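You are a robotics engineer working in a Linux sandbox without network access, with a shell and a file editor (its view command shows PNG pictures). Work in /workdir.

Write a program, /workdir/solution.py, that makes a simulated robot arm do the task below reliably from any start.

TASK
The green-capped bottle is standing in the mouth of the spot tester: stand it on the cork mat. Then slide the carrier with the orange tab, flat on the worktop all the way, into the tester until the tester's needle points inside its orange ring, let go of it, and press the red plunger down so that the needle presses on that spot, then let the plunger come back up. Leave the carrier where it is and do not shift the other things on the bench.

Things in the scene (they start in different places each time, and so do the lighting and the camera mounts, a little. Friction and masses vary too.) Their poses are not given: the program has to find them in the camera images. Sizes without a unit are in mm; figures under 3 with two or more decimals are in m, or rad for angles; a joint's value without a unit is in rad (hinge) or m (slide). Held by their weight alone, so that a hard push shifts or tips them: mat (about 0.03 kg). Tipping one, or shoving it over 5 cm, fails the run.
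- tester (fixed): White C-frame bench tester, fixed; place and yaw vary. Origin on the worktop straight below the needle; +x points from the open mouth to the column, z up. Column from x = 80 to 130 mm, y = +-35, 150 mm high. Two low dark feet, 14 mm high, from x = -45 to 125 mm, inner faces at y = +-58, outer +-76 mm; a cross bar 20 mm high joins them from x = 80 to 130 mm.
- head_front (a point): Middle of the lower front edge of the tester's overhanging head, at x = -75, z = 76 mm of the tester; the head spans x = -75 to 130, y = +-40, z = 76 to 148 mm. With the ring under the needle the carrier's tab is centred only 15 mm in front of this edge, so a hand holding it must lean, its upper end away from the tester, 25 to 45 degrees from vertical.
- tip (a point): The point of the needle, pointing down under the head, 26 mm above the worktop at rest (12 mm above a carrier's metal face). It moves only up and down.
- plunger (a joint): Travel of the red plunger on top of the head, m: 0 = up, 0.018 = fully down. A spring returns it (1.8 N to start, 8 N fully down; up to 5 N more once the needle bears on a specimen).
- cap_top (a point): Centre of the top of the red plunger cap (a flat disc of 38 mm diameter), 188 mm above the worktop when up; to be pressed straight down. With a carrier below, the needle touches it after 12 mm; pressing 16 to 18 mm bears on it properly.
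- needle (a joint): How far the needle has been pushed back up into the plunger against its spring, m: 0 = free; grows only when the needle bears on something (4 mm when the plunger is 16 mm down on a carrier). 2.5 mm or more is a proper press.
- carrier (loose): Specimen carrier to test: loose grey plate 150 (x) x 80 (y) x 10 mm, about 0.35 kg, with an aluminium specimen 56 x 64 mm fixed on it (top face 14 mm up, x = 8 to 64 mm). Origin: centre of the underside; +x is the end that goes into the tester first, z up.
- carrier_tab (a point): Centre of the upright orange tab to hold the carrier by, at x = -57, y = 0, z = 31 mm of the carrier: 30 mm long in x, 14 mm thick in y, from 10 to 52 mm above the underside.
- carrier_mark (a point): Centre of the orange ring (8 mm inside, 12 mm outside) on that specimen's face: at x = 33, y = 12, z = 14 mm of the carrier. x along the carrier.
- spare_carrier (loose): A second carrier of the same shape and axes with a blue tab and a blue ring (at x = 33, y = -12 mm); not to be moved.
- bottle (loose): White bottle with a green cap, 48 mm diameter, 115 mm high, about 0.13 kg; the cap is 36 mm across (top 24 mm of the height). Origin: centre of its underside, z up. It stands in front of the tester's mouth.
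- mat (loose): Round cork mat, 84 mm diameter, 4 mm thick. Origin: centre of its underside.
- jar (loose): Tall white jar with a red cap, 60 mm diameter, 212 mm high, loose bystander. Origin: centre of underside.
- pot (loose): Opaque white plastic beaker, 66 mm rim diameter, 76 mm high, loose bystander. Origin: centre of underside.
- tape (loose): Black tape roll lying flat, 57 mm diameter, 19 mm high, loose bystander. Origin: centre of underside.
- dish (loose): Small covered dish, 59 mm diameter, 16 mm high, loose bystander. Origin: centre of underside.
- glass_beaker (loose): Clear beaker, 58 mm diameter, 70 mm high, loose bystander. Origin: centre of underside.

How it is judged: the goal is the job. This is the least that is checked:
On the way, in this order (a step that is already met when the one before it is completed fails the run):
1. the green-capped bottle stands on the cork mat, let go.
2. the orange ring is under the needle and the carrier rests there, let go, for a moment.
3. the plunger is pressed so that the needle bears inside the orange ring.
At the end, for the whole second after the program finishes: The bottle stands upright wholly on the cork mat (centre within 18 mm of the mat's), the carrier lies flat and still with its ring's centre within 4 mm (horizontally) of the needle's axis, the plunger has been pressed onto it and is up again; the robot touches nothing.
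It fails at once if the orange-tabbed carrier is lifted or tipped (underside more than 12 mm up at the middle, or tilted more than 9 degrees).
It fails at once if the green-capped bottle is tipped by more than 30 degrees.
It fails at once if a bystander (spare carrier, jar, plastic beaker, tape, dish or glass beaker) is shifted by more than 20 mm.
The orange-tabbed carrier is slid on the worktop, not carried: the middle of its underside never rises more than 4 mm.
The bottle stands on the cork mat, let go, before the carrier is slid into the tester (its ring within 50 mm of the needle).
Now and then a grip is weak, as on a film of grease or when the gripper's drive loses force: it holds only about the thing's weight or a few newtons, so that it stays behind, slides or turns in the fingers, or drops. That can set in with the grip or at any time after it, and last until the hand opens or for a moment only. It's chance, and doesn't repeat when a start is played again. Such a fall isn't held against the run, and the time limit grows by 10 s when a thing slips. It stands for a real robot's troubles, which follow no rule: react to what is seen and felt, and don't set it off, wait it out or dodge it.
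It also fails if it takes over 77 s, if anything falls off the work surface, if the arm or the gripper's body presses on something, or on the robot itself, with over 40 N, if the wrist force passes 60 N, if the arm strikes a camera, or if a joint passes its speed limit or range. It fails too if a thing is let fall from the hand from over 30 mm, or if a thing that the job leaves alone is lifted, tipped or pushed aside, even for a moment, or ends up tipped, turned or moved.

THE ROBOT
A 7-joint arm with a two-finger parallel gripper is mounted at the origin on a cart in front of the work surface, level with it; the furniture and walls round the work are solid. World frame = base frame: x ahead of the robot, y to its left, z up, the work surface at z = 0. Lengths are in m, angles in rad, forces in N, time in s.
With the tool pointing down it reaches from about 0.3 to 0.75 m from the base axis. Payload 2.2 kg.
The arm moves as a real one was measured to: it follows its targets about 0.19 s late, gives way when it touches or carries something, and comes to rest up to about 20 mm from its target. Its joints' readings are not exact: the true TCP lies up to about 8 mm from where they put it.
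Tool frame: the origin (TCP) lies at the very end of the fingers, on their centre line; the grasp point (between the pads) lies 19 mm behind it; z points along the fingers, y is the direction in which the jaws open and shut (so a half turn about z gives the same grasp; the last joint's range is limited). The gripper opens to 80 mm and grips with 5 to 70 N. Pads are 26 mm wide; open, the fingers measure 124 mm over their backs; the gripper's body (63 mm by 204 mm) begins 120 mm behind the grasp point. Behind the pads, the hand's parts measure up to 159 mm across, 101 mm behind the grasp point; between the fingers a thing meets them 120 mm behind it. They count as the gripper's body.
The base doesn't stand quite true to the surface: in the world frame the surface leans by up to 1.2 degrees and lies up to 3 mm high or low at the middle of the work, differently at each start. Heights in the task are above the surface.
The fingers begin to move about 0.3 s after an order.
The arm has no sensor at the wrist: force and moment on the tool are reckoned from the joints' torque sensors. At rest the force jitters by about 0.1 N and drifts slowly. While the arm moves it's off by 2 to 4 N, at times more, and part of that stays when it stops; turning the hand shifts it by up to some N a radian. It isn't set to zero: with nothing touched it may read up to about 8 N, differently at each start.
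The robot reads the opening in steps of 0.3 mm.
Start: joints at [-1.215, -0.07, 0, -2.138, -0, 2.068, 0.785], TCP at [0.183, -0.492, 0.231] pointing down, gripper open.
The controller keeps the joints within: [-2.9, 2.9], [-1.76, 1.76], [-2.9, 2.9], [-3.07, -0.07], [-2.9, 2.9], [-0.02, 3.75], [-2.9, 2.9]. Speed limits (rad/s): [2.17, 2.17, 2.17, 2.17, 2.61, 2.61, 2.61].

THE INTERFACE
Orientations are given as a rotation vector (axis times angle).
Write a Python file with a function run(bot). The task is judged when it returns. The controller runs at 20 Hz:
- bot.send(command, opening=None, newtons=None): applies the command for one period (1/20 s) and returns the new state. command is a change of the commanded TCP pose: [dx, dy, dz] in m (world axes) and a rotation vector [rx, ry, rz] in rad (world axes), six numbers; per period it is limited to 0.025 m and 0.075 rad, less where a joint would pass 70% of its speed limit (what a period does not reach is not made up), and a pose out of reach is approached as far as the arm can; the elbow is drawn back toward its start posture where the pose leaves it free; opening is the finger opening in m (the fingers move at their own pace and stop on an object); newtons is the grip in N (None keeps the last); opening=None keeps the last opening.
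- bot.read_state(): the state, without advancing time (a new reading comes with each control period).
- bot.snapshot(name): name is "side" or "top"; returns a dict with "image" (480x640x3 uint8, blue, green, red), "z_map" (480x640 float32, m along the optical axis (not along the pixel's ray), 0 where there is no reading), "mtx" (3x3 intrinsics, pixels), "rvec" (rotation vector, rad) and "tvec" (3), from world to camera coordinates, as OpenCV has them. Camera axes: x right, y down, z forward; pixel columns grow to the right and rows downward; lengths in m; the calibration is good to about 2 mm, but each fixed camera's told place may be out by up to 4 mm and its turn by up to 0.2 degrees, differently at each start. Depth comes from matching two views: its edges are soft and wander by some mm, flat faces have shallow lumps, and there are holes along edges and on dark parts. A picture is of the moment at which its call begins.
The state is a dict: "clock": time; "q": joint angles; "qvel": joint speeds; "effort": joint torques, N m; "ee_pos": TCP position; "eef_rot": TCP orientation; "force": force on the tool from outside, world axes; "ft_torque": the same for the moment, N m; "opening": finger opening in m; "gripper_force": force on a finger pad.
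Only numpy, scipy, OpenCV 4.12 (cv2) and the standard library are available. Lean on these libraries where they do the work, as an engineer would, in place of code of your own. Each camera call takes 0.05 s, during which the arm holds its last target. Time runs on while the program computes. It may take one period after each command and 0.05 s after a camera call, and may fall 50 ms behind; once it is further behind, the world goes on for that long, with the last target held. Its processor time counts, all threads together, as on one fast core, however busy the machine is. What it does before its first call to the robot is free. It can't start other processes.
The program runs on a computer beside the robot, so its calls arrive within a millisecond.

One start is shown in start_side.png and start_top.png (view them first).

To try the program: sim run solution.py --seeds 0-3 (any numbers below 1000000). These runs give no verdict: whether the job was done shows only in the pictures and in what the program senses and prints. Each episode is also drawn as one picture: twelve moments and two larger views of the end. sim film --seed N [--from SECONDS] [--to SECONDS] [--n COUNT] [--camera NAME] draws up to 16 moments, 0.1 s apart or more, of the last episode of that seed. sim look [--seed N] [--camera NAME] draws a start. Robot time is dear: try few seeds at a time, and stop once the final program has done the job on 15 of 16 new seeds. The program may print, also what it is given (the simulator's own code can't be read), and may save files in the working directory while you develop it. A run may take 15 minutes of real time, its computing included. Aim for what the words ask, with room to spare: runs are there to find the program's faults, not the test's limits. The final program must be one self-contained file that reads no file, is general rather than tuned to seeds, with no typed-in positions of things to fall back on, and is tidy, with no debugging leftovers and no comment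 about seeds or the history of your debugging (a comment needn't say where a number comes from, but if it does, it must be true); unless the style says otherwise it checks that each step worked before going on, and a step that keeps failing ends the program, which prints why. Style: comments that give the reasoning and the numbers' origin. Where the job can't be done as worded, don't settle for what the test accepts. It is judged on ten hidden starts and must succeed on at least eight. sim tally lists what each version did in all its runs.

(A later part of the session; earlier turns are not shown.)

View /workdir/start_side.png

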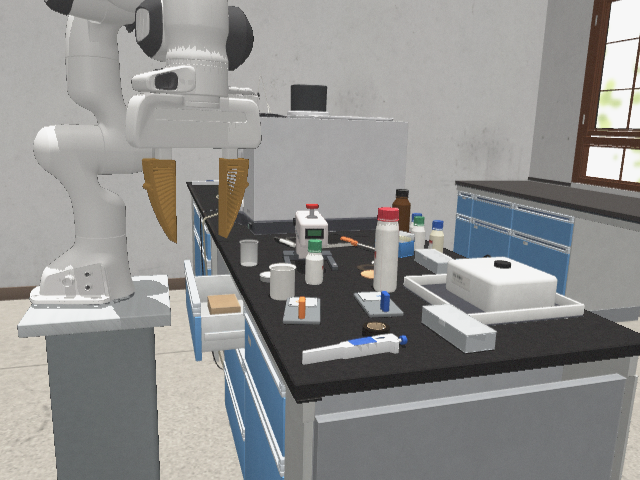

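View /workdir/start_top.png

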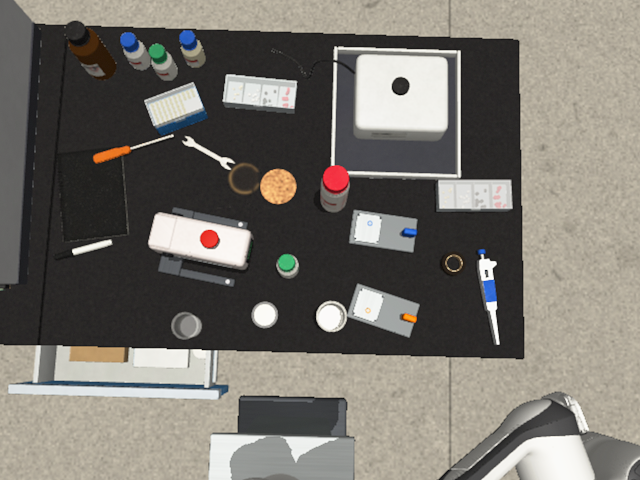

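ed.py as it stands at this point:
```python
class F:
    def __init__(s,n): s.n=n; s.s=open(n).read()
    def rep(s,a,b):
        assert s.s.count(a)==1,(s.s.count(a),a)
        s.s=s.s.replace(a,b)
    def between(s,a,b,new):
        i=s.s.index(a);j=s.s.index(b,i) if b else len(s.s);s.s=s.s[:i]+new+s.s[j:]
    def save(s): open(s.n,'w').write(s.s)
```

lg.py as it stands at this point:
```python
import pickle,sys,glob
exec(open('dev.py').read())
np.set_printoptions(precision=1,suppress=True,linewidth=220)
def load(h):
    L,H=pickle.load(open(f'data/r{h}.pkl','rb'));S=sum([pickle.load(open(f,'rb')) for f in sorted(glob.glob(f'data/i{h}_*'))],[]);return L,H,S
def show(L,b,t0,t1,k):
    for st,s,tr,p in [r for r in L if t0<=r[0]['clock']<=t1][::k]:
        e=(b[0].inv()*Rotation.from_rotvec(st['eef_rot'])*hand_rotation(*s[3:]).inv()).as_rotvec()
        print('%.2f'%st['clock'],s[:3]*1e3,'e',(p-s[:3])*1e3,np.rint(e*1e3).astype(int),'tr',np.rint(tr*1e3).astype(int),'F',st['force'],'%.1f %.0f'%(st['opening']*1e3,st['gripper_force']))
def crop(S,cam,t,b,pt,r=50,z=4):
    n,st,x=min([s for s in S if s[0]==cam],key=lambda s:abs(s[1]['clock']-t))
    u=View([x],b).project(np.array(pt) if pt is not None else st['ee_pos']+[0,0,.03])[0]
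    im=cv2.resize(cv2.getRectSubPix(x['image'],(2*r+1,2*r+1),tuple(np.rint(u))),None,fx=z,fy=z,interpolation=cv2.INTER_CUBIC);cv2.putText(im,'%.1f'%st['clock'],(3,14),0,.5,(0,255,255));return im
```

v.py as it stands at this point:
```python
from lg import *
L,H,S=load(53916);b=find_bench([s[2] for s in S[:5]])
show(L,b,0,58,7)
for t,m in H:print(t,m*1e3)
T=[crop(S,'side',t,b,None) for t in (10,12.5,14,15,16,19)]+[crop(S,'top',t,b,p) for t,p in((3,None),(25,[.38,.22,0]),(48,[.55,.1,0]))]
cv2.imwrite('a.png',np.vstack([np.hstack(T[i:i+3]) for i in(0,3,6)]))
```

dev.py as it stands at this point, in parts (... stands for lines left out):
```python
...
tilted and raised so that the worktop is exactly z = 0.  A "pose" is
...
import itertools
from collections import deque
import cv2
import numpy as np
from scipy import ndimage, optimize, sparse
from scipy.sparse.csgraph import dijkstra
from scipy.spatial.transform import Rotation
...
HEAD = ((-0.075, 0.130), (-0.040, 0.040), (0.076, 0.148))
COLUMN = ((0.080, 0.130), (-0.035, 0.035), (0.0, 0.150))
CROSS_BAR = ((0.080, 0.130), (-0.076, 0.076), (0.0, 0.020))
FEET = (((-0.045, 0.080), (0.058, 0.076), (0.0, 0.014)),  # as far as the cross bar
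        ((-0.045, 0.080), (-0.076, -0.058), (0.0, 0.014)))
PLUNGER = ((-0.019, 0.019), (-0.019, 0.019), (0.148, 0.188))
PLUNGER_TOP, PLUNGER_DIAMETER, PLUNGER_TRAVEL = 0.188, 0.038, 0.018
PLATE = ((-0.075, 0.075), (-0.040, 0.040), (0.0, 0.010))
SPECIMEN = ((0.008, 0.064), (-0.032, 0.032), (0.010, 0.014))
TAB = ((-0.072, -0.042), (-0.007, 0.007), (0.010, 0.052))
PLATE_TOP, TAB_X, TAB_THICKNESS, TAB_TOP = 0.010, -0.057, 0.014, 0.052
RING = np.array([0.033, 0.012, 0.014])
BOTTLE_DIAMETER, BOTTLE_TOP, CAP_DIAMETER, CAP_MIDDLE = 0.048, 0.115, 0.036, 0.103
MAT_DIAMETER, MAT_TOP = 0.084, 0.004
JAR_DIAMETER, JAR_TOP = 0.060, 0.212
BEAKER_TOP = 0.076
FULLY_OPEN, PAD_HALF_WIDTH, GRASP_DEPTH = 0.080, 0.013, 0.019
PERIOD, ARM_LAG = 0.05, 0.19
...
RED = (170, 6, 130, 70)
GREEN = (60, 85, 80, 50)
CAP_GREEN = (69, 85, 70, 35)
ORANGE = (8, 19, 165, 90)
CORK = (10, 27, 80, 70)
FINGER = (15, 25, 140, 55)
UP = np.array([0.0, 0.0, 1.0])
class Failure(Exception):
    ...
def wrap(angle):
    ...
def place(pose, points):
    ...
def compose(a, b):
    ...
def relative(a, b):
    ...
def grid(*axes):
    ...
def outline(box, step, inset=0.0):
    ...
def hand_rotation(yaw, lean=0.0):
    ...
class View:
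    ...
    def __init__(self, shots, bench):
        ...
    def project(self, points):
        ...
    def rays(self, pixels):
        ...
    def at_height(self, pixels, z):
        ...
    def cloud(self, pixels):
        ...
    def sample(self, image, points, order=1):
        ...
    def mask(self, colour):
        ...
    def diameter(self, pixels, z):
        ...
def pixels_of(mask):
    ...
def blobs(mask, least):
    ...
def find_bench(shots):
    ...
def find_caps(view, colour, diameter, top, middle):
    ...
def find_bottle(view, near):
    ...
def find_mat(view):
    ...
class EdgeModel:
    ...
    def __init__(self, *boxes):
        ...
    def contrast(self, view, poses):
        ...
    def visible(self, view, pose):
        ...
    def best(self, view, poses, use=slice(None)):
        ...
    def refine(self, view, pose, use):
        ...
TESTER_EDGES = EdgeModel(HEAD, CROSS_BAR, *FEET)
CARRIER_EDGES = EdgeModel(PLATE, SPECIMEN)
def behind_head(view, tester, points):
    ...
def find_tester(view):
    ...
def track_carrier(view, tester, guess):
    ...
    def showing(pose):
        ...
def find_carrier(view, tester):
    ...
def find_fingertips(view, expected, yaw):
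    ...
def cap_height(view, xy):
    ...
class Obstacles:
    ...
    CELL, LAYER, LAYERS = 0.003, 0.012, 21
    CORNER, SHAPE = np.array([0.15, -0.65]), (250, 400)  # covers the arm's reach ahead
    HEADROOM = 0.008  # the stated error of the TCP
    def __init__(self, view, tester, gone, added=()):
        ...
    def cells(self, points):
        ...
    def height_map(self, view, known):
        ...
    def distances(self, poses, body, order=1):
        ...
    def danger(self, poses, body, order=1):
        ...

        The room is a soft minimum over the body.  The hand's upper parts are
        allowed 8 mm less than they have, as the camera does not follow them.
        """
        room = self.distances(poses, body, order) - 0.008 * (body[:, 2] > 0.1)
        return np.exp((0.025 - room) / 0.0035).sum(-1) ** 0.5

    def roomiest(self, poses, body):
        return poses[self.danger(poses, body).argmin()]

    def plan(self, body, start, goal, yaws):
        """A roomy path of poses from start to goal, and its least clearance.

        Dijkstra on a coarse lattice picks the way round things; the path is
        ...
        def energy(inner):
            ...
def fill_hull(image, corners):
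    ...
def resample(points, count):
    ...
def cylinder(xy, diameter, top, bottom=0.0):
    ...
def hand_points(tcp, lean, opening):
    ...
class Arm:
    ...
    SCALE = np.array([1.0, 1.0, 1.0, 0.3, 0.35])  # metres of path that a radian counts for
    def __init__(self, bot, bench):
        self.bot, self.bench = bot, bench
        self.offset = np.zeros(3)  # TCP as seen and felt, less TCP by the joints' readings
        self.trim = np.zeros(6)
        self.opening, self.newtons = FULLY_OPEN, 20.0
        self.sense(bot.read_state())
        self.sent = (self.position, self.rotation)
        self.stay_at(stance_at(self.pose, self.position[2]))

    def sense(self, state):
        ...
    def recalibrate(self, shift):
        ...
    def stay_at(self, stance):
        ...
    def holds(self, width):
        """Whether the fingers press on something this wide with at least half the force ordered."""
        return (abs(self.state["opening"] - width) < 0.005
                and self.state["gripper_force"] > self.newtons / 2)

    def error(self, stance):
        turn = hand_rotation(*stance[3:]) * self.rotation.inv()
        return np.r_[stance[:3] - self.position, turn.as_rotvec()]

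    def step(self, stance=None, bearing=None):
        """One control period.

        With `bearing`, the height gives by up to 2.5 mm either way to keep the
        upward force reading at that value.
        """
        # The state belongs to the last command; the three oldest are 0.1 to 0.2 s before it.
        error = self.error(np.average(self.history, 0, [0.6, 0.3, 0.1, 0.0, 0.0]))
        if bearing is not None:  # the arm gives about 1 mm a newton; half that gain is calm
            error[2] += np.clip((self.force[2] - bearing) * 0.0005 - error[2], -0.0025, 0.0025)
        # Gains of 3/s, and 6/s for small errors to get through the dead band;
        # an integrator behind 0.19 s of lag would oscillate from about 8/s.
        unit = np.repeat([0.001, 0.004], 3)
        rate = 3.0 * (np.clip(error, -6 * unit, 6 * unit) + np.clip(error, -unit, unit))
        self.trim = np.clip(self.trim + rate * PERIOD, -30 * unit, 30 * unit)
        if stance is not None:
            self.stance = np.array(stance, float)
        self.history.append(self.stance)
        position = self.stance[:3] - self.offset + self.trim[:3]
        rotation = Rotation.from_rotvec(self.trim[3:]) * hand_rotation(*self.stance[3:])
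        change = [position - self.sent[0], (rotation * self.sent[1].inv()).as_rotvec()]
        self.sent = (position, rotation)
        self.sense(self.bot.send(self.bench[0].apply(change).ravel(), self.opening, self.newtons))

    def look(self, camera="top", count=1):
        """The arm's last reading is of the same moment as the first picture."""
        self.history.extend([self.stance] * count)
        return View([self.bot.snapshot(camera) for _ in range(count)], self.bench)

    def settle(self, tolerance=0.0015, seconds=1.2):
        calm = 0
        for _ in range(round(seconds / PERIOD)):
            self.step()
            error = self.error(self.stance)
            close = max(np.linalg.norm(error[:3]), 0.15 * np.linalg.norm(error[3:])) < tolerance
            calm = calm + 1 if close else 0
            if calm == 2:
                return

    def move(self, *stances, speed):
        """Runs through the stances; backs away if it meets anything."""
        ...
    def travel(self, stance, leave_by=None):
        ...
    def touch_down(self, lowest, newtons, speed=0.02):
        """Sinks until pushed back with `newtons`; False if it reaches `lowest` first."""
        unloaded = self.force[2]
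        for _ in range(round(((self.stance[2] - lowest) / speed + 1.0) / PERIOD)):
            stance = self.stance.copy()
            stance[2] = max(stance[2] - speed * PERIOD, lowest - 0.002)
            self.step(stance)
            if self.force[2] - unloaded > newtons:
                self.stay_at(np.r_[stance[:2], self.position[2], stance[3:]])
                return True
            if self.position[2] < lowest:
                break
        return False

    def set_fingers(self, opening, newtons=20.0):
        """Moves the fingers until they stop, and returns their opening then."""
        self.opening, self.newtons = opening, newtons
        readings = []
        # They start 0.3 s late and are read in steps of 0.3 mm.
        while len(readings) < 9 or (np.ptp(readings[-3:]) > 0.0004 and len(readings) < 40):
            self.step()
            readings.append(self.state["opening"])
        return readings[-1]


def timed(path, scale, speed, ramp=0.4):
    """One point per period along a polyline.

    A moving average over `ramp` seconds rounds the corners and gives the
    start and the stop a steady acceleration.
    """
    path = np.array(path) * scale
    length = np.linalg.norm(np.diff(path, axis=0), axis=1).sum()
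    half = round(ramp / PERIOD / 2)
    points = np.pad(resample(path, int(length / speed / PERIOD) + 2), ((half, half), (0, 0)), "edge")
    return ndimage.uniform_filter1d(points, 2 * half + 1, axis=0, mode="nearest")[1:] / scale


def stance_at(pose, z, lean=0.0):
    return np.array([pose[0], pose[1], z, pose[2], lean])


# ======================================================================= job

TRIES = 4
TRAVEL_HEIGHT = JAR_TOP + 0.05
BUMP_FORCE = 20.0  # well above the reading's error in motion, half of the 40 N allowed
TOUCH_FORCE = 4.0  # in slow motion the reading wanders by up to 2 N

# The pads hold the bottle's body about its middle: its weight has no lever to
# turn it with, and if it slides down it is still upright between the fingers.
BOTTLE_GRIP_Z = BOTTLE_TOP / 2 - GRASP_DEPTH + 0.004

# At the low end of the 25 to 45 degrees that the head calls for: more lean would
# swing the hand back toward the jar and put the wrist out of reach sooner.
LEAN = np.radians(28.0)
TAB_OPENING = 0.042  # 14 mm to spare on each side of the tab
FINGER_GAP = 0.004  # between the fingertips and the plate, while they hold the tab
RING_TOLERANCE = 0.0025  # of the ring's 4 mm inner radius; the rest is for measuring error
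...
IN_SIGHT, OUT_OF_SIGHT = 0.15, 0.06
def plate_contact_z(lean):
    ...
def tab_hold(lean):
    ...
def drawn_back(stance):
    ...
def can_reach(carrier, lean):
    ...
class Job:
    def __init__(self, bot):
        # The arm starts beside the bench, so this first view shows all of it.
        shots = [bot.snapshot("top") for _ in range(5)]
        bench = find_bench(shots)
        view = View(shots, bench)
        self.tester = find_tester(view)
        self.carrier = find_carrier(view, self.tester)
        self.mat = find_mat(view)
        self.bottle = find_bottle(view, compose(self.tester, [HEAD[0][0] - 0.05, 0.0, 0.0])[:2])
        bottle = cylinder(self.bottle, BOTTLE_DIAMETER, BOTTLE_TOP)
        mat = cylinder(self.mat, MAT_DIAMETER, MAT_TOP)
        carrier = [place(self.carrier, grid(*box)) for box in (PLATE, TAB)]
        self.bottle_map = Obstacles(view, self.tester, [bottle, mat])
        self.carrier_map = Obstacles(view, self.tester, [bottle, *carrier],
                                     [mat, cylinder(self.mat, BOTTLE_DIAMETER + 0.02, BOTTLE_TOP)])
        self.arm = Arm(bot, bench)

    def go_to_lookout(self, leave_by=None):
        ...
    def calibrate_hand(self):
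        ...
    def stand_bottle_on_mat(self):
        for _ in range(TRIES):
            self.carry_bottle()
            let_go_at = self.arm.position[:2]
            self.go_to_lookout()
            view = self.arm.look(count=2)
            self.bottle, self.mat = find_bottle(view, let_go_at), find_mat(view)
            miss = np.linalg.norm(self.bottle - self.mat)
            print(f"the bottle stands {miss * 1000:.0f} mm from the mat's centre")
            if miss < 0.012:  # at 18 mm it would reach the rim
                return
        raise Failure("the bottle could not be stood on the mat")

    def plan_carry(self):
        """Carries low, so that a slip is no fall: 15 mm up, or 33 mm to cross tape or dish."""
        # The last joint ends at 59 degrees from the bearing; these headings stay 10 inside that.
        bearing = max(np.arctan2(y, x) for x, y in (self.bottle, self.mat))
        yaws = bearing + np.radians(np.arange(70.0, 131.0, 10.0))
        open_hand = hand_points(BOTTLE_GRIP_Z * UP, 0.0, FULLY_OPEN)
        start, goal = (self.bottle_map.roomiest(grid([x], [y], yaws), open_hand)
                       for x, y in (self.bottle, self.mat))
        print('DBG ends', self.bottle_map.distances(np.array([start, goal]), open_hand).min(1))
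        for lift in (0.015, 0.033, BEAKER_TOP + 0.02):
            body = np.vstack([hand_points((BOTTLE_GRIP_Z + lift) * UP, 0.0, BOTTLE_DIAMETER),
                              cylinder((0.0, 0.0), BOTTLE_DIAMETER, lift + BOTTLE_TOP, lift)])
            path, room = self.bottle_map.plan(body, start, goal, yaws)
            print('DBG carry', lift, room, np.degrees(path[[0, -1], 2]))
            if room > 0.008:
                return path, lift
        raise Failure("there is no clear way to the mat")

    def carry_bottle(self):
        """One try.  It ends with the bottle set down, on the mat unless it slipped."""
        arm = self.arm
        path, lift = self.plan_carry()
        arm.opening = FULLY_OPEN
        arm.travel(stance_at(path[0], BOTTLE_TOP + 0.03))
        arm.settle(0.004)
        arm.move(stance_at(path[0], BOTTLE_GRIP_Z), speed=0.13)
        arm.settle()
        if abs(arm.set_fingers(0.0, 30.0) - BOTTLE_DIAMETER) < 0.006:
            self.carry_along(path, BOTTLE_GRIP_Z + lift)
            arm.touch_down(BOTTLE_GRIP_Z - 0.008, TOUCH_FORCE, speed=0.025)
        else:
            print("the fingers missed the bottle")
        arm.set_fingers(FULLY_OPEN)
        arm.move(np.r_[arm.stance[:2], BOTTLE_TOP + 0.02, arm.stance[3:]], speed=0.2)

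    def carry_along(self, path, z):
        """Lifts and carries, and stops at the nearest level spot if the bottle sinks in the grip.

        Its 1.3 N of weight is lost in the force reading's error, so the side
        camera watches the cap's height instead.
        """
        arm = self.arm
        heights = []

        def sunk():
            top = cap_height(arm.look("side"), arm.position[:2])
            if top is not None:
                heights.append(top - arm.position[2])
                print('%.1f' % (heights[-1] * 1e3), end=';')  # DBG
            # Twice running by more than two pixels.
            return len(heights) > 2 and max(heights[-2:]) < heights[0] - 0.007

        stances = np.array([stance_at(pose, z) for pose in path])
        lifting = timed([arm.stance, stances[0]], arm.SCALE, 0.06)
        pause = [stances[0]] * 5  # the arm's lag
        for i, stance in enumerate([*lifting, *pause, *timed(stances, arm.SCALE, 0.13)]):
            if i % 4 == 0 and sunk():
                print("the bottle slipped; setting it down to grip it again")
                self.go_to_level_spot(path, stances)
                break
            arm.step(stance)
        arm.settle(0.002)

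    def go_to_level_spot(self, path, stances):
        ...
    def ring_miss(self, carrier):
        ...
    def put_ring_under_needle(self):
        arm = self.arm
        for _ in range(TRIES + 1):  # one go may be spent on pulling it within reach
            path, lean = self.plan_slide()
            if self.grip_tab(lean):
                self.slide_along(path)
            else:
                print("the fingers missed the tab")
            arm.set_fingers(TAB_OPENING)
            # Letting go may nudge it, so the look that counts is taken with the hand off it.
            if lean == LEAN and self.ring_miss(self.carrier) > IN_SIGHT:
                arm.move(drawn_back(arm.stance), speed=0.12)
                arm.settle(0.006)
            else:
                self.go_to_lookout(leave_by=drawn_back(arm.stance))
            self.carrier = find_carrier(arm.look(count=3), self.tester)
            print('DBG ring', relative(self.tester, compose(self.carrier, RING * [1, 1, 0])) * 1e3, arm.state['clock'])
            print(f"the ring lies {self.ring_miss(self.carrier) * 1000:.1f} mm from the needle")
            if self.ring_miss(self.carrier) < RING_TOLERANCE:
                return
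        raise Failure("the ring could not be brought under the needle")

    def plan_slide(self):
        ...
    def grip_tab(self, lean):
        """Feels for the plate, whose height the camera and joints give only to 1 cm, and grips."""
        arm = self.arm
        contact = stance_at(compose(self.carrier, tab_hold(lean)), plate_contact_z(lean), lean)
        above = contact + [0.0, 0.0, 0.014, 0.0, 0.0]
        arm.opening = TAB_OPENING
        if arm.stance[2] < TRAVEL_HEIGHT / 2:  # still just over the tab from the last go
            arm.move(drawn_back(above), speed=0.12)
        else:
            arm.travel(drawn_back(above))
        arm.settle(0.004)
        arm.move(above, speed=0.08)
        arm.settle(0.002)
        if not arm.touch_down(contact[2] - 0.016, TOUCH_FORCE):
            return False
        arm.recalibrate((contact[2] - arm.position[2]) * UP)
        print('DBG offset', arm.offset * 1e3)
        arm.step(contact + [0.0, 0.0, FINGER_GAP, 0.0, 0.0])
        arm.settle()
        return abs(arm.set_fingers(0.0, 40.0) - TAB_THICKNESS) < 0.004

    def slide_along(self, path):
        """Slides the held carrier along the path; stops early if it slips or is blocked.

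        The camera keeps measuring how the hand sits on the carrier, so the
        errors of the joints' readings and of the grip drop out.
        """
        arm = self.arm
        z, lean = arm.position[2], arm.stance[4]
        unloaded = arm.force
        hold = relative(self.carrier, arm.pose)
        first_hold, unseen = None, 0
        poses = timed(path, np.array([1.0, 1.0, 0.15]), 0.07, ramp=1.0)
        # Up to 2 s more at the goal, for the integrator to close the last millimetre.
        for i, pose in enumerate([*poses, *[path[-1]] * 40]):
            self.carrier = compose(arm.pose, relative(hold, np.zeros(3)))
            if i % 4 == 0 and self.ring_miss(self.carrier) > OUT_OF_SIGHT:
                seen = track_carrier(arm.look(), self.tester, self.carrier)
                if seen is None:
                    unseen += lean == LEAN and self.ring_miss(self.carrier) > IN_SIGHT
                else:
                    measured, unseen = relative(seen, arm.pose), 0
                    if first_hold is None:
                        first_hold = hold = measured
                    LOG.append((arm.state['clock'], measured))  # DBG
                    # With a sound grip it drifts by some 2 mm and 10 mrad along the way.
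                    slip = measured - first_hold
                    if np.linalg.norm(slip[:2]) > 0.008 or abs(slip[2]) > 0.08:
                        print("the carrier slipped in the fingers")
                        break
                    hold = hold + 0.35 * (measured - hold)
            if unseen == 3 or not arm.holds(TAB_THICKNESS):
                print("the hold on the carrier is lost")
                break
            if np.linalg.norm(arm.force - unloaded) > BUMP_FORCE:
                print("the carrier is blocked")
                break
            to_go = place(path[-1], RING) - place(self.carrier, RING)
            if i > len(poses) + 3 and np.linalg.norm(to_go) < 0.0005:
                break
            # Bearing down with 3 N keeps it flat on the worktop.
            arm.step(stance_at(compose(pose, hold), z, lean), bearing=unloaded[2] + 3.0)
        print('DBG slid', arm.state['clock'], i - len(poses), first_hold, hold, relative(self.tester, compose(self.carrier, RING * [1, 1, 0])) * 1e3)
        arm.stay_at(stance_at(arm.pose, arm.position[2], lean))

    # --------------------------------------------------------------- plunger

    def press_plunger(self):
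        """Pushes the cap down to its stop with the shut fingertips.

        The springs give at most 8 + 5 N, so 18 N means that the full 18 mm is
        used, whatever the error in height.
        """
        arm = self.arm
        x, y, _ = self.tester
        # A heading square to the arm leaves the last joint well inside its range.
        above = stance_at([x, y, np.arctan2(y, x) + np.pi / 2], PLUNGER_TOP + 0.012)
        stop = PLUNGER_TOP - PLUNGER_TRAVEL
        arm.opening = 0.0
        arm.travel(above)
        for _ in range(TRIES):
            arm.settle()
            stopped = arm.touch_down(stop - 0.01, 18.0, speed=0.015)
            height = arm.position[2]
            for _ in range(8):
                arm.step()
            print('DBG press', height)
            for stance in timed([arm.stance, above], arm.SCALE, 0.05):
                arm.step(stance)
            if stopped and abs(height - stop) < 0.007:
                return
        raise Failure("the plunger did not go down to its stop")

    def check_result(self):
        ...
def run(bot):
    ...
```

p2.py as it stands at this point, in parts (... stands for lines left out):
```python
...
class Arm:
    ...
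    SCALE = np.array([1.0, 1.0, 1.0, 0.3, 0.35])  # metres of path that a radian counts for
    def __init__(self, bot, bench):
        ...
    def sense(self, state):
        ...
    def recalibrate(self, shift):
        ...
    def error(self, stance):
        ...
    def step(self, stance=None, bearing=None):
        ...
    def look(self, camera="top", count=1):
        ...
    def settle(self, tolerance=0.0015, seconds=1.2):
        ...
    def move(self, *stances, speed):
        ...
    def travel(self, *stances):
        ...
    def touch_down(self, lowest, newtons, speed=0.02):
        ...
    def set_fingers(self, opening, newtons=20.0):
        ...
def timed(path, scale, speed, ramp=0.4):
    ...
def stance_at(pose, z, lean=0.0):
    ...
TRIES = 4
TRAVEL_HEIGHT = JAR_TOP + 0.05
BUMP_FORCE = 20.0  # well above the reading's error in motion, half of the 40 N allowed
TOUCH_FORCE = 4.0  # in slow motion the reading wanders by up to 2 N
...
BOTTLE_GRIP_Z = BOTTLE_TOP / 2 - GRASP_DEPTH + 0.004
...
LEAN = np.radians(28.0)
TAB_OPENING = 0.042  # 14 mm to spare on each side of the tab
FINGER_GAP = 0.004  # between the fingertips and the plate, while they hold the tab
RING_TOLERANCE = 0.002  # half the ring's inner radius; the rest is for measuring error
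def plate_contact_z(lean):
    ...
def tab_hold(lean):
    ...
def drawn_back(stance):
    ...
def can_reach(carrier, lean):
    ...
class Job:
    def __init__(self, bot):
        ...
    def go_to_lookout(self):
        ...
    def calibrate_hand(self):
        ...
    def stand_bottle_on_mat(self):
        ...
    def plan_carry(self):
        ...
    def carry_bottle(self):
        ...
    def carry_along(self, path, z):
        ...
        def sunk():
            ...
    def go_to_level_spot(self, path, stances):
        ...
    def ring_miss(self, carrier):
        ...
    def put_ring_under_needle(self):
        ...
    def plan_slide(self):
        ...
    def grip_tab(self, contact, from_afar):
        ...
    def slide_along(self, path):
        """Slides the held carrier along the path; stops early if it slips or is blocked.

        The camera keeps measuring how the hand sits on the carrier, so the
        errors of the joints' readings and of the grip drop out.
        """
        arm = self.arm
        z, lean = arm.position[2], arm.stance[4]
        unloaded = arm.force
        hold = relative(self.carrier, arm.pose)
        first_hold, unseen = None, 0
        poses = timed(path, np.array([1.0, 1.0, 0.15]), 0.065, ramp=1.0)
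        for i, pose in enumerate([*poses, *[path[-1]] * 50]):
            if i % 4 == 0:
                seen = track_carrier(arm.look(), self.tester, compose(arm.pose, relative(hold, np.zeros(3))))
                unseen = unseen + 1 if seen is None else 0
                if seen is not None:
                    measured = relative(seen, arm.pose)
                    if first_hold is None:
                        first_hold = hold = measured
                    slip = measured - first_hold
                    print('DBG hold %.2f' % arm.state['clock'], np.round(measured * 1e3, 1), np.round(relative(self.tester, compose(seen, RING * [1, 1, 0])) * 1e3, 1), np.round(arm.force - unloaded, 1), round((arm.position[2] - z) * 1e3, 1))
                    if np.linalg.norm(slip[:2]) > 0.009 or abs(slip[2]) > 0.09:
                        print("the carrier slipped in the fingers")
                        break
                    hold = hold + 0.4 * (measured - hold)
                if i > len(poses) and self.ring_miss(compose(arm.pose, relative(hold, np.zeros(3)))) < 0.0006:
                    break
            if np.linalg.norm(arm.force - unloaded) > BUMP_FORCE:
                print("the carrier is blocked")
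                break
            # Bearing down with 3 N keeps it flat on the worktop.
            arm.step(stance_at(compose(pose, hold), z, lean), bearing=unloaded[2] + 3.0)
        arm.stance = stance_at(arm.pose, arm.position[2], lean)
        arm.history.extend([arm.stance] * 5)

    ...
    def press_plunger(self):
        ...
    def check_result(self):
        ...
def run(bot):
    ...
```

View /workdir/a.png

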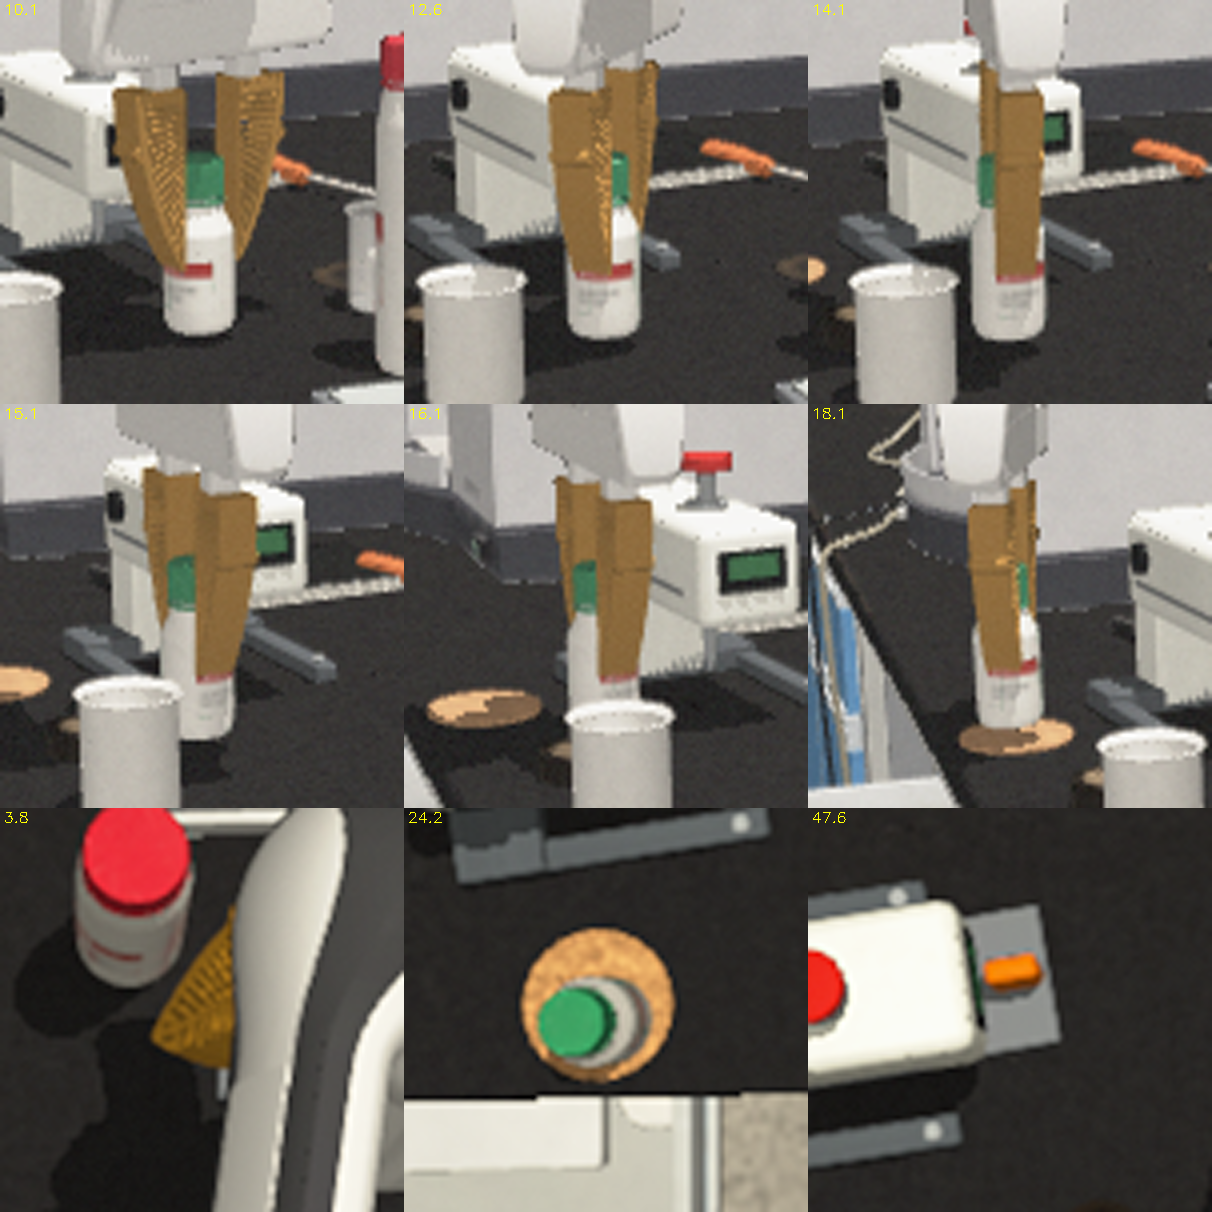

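```bash
cd /workdir; python3 - <<'E'
from ed import F
f=F('dev.py')
f.between("    def step(self","    def look(",'''    def step(self, stance=None, bearing=None):
        """One control period.

        With `bearing`, the height gives by up to 2.5 mm either way to keep the
        upward force reading at that value.
        """
        # The three oldest stances were sent 0.2 to 0.1 s before the last reading.
        error = self.error(np.average(self.history, 0, [0.6, 0.3, 0.1, 0.0, 0.0]))
        if bearing is not None:  # the arm gives about 1 mm a newton; half that gain is calm
            error[2] += np.clip((self.force[2] - bearing) * 0.0005 - error[2], -0.0025, 0.0025)
        unit = np.repeat([0.001, 0.004], 3)
        error = np.clip(error, -8 * unit, 8 * unit)
        # Gains of 3/s, and 7/s for small errors to get through the dead band;
        # a bare integrator behind 0.19 s of lag would oscillate from about 8/s.
        rate = 3.0 * error + 4.0 * np.clip(error, -unit, unit)
        # In a fast move the error is mostly inertia, and summing it makes the arm
        # overshoot: from 0.14 m/s on, the trim returns to neutral instead.
        speed = np.linalg.norm((self.history[-1] - self.history[0]) * self.SCALE) / (4 * PERIOD)
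        if speed > 0.14:
            rate = 3.0 * (self.neutral - self.trim)
        self.trim = np.clip(self.trim + rate * PERIOD, -25 * unit, 25 * unit)
        # Friction pulls either way in turn, so the trim's mean over 20 s is the arm's mere sag.
        self.neutral += (self.trim - self.neutral) * PERIOD / 20.0
        if stance is not None:
            self.stance = np.array(stance, float)
        self.send(self.trim + 0.5 * error)  # the proportional part damps the integrator

    def send(self, trim):
        self.history.append(self.stance)
        position = self.stance[:3] - self.offset + trim[:3]
        rotation = Rotation.from_rotvec(trim[3:]) * hand_rotation(*self.stance[3:])
        change = [position - self.sent[0], (rotation * self.sent[1].inv()).as_rotvec()]
        self.sent = (position, rotation)
        self.sense(self.bot.send(self.bench[0].apply(change).ravel(), self.opening, self.newtons))

''')
f.rep("        self.trim = np.zeros(6)\n","        self.trim, self.neutral = np.zeros(6), np.zeros(6)\n")
f.between("    def set_fingers","def timed",'''    def set_fingers(self, opening, newtons=20.0):
        """Moves the fingers until they stop, with the arm at ease.

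        Trim stored up against friction would make the hand jump as it lets go
        and knock the thing; at neutral trim the joints' friction holds it still.
        """
        self.opening, self.newtons = opening, newtons
        readings = []
        # They start 0.3 s late and are read in steps of 0.3 mm.
        while len(readings) < 9 or (np.ptp(readings[-3:]) > 0.0004 and len(readings) < 40):
            self.trim = (self.trim + self.neutral) / 2
            self.send(self.trim)
            readings.append(self.state["opening"])

    def let_go(self, opening):
        for _ in range(4):  # the arm eases before the fingers do
            self.trim = (self.trim + self.neutral) / 2
            self.send(self.trim)
        self.set_fingers(opening, self.newtons)


''')
f.rep('''        return (abs(self.state["opening"] - width) < 0.005''','''        return (-0.007 < self.state["opening"] - width < 0.003  # the pads give by 2 to 3 mm''')
f.rep("        if abs(arm.set_fingers(0.0, 30.0) - BOTTLE_DIAMETER) < 0.006:","        arm.set_fingers(0.0, 30.0)\n        if arm.holds(BOTTLE_DIAMETER):")
f.rep("the fingers missed the bottle","the fingers have no hold on the bottle")
f.rep("the fingers missed the tab","the fingers have no hold on the tab")
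f.rep("arm.set_fingers(FULLY_OPEN)","arm.let_go(FULLY_OPEN)")
f.rep("arm.set_fingers(TAB_OPENING)","released = arm.pose\n            arm.let_go(TAB_OPENING)")
f.rep("        return abs(arm.set_fingers(0.0, 40.0) - TAB_THICKNESS) < 0.004","        arm.set_fingers(0.0, 40.0)\n        return arm.holds(TAB_THICKNESS)")
f.rep("                self.stay_at(np.r_[stance[:2], self.position[2], stance[3:]])","                self.stay_at(np.r_[stance[:2], self.position[2], stance[3:]])")
f.rep('''    def roomiest(self, poses, body):
        return poses[self.danger(poses, body).argmin()]''','''    def roomiest(self, poses, body, yaw):
        """The pose with the most room; where there is plenty, the one turned least from `yaw`."""
        return poses[np.argmin(self.danger(poses, body) + 2 * (poses[:, 2] - yaw) ** 2)]''')
f.between("        start, goal = (self.bottle_map","        print('DBG ends'",'''        # Turning the hand on the way would add the grip's error to the placing error.
        start = self.bottle_map.roomiest(grid(*self.bottle[:, None], yaws), open_hand, yaws[1])
        goal = self.bottle_map.roomiest(grid(*self.mat[:, None], yaws), open_hand, start[2])
''')
f.rep("            if room > 0.008:","            if room > 0.015:  # the hand's place is known to some 8 mm")
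f.rep("BOTTLE_TOP / 2 - GRASP_DEPTH + 0.004","0.045")
f.rep("# The pads hold the bottle's body about its middle: its weight has no lever to\n# turn it with,","# The pads hold the bottle's body just above its middle: its weight has no lever to\n# turn it with,")
f.rep("if miss < 0.012:  # at 18 mm it would reach the rim","if miss < 0.013:  # at 18 mm it would reach the rim")
f.rep("            if i % 4 == 0 and sunk():","            if not arm.holds(BOTTLE_DIAMETER) or (i % 4 == 0 and sunk()):")
f.rep("        self.arm = Arm(bot, bench)","""        # Shut fingers always seat the tab alike, sideways and in yaw.  This is
        # where, by the joints' readings; it is learnt during the first slide.
        self.seat = np.zeros(3)
        self.arm = Arm(bot, bench)""")
f.rep("        contact = stance_at(compose(self.carrier, tab_hold(lean)), plate_contact_z(lean), lean)\n        above","        pose = compose(self.carrier, tab_hold(lean) + self.seat)\n        contact = stance_at(pose, plate_contact_z(lean), lean)\n        above")
f.rep("        hold = relative(self.carrier, arm.pose)\n","        hold = np.r_[relative(self.carrier, arm.pose)[0], self.seat[1:]]\n")
f.rep("                    hold = hold + 0.35 * (measured - hold)\n","                    hold = hold + 0.4 * (measured - hold)\n                    self.seat[1:] = hold[1:]\n")
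f.rep("""            if self.ring_miss(self.carrier) < RING_TOLERANCE:
                return
""","""            if self.ring_miss(self.carrier) < RING_TOLERANCE:
                return
            if self.ring_miss(self.carrier) < 0.008:  # a near miss tells how it sat at the end
                self.seat[1:] = relative(self.carrier, released)[1:]
""")
f.rep("""                    # With a sound grip it drifts by some 2 mm and 10 mrad along the way.""","""                    # With a sound grip it drifts by up to 5 mm and 15 mrad along the way.""")
f.rep("np.linalg.norm(slip[:2]) > 0.008","np.linalg.norm(slip[:2]) > 0.009")
f.rep("""        poses = timed(path, np.array([1.0, 1.0, 0.15]), 0.07, ramp=1.0)
        # Up to 2 s more at the goal, for the integrator to close the last millimetre.
        for i, pose in enumerate([*poses, *[path[-1]] * 40]):""","""        poses = timed(path, np.array([1.0, 1.0, 0.15]), 0.085, creep=0.04)
        # Up to 1.5 s more at the goal, for the integrator to close the last millimetre.
        for i, pose in enumerate([*poses, *[path[-1]] * 30]):""")
f.rep("np.linalg.norm(to_go) < 0.0005","np.linalg.norm(to_go) < 0.0007")
f.between("def timed","def stance_at",'''def timed(path, scale, speed, creep=1e-6):
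    """One point per period along a polyline, slowing down over the last `creep` metres.

    A moving average over 0.45 s rounds the corners and gives the start and
    the stop a steady acceleration.
    """
    path = resample(np.array(path) * scale, 400)
    run = np.r_[0.0, np.cumsum(np.linalg.norm(np.diff(path, axis=0), axis=1))]
    done = [0.0] * 4
    while done[-1] < run[-1]:
        done.append(done[-1] + speed * PERIOD * np.clip((run[-1] - done[-1]) / creep, 0.12, 1.0))
    points = np.column_stack([np.interp(done + [run[-1]] * 4, run, c) for c in path.T])
    return ndimage.uniform_filter1d(points, 9, axis=0, mode="nearest") / scale


''')
f.rep("stop - 0.01, 18.0","stop - 0.01, 20.0")
f.rep("so 18 N means","so 20 N means")
f.rep("            for stance in timed([arm.stance, above], arm.SCALE, 0.05):\n                arm.step(stance)\n","            arm.trim = arm.neutral.copy()\n            for stance in timed([arm.stance, above], arm.SCALE, 0.05):\n                arm.step(stance)\n")
f.save()
E
cat > v.py <<'E'
from lg import *
L,H,S=load(53916);b=find_bench([s[2] for s in S[:5]])
for n,st,x in S:
  if n!='side':continue
  p=min(L,key=lambda r:abs(r[0]['clock']-st['clock']))[3];view=View([x],b);depth=view.project(np.r_[p[:2],.115])[1]
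  px=pixels_of(view.mask(CAP_GREEN));seen=view.depth[px[:,1],px[:,0]];P=view.eye+view.rays(px)*depth
  a=np.linalg.norm(P[:,:2]-p[:2],axis=1)<.035;c=a&(abs(seen-depth)<.045)
  print(a.sum(),c.sum(),(np.percentile(P[a,2],[5,50,95])-p[2])*1e3,(np.percentile(P[c,2],[5,50,95])-p[2])*1e3)
E
python3 v.py; cat dev.py wrap.py > try.py; sim run try.py --seeds 2-3
```

```text
103 98 [38.5 51.3 64.2] [38.4 51.3 64.1]
94 81 [38.4 51.3 65. ] [38.4 48.8 61.5]
99 89 [35.2 50.6 66. ] [35.2 48.1 61. ]
106 102 [39.3 52.2 66.9] [39.2 52.1 65. ]
96 87 [38.5 51.4 64.3] [38.5 48.9 61.7]
107 93 [33.8 49.2 64.4] [33.8 49.  60.3]
105 85 [36.2 49.2 64. ] [34.3 46.6 59.3]
94 91 [36.2 49.  64.2] [36.2 49.  61.8]
81 81 [37.7 50.4 63.2] [37.7 50.4 63.2]
80 79 [38.3 51.1 63.8] [38.2 51.2 63.8]
80 80 [37.1 49.7 64.7] [37.1 49.7 64.7]
63 63 [35.3 47.6 62.6] [35.3 47.6 62.6]
48 48 [35.8 48.8 62.5] [35.8 48.8 62.5]
46 46 [37.  49.5 62. ] [37.  49.5 62. ]
36 35 [34.7 49.7 62.1] [34.7 49.6 62.1]
24 24 [34.6 47.8 61.1] [34.6 47.8 61.1]
11 1 [38.1 49.3 72.9] [59.3 59.3 59.3]
29 24 [36.8 48.4 58.3] [36.3 47.  57.9]
35 25 [35.9 49.  62.1] [37.1 51.5 63.4]
34 24 [38.4 50.8 63.2] [38.8 53.3 62.9]
45 41 [37.8 49.8 62.2] [37.3 52.2 62.2]
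58 52 [36.6 50.3 63.9] [36.6 49.  62.6]
58 58 [37.9 50.4 63. ] [37.9 50.4 63. ]
68 67 [37.5 50.2 62.9] [37.5 50.2 62.9]
74 74 [38.6 51.4 64.1] [38.6 51.4 64.1]
75 72 [37.4 50.4 63.3] [37.4 50.4 63.3]
63 55 [39.4 50.  63. ] [38.6 49.9 61.2]
53 48 [38.6 50.3 63.4] [39.6 50.3 63.4]
43 37 [38.1 51.3 64.3] [38.1 48.7 64.5]
42 27 [38.8 49.6 62.7] [38.8 49.5 62. ]
33 16 [37.  50.4 63.8] [36.3 46.4 61.8]
28 1 [38.1 51.6 62.3] [56.9 56.9 56.9]
seed 2: stopped at 16.95 s: the program stopped with an error, or used up its computing time (16.95 s, 0.45 s of it while the program computed)
  peaks (forces smoothed over 0.04 s; joint_speed as a share of its limit): {'wrist_N': 4.62, 'joint_speed': 0.5}
  printed:
    Traceback (most recent call last):
      File "/workdir/try.py", line 1081, in run
        try: _run(r)
             ~~~~^^^
      File "/workdir/try.py", line 1059, in run
        job.put_ring_under_needle()
        ~~~~~~~~~~~~~~~~~~~~~~~~~^^
      File "/workdir/try.py", line 902, in put_ring_under_needle
        path, lean = self.plan_slide()
                     ~~~~~~~~~~~~~~~^^
      File "/workdir/try.py", line 940, in plan_slide
        goal = self.carrier_map.roomiest(goals, body)
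    TypeError: Obstacles.roomiest() missing 1 required positional argument: 'yaw'
    DBG tester [ 0.003  -1.5757  2.5057] 88 143
    55/88 DBG offset [5.4059 6.4926 0.    ]
    DBG ends [0.046  0.0673]
    DBG carry 0.015 0.03708972732162977 [73.4021 73.4021]
    69.9;69.7;71.4;69.4;69.6;69.4;68.3;64.3;66.1;68.1;65.2;65.2;67.0;64.6;60.8;the bottle stands 10 mm from the mat's centre
    log 55403
seed 3: stopped at 25.37 s: the program stopped with an error, or used up its computing time (25.37 s, 0.72 s of it while the program computed)
  peaks (forces smoothed over 0.04 s; joint_speed as a share of its limit): {'wrist_N': 7.07, 'joint_speed': 0.33}
  printed:
    Traceback (most recent call last):
      File "/workdir/try.py", line 1081, in run
        try: _run(r)
             ~~~~^^^
      File "/workdir/try.py", line 1059, in run
        job.put_ring_under_needle()
        ~~~~~~~~~~~~~~~~~~~~~~~~~^^
      File "/workdir/try.py", line 902, in put_ring_under_needle
        path, lean = self.plan_slide()
                     ~~~~~~~~~~~~~~~^^
      File "/workdir/try.py", line 940, in plan_slide
        goal = self.carrier_map.roomiest(goals, body)
    TypeError: Obstacles.roomiest() missing 1 required positional argument: 'yaw'
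    DBG tester [ 0.1791 -0.7968  7.1639] 101 139
    46/66 DBG offset [1.974  3.1519 0.    ]
    DBG ends [0.027  0.0682]
    DBG carry 0.015 -0.003319874116920748 [151.9883 151.9883]
    DBG carry 0.033 0.029757113403652072 [151.9883 151.9883]
    65.6;65.5;65.3;65.4;64.8;64.3;62.2;64.6;64.2;64.6;64.4;64.1;62.9;63.8;60.9;63.3;62.8;60.0;63.2;62.9;65.2;64.7;64.6;63.2;66.6;63.4;62.3;63.9;65.1;58.7;62.6;63.1;61.8;65.3;66.2;65.3;64.6;63.4;63.8;63.7;64.2;the bottle stands 10 mm from the mat's centre
    log 54916
seed 2 drawn, picture: /workdir/pics/film_13_2.png
seed 3 drawn, picture: /workdir/pics/film_13_3.png
2 run
Traceback (most recent call last):
  File "/workdir/v.py", line 8, in <module>
    print(a.sum(),c.sum(),(np.percentile(P[a,2],[5,50,95])-p[2])*1e3,(np.percentile(P[c,2],[5,50,95])-p[2])*1e3)
                                                                      ~~~~~~~~~~~~~^^^^^^^^^^^^^^^^^^
IndexError: index -1 is out of bounds for axis 0 with size 0
```

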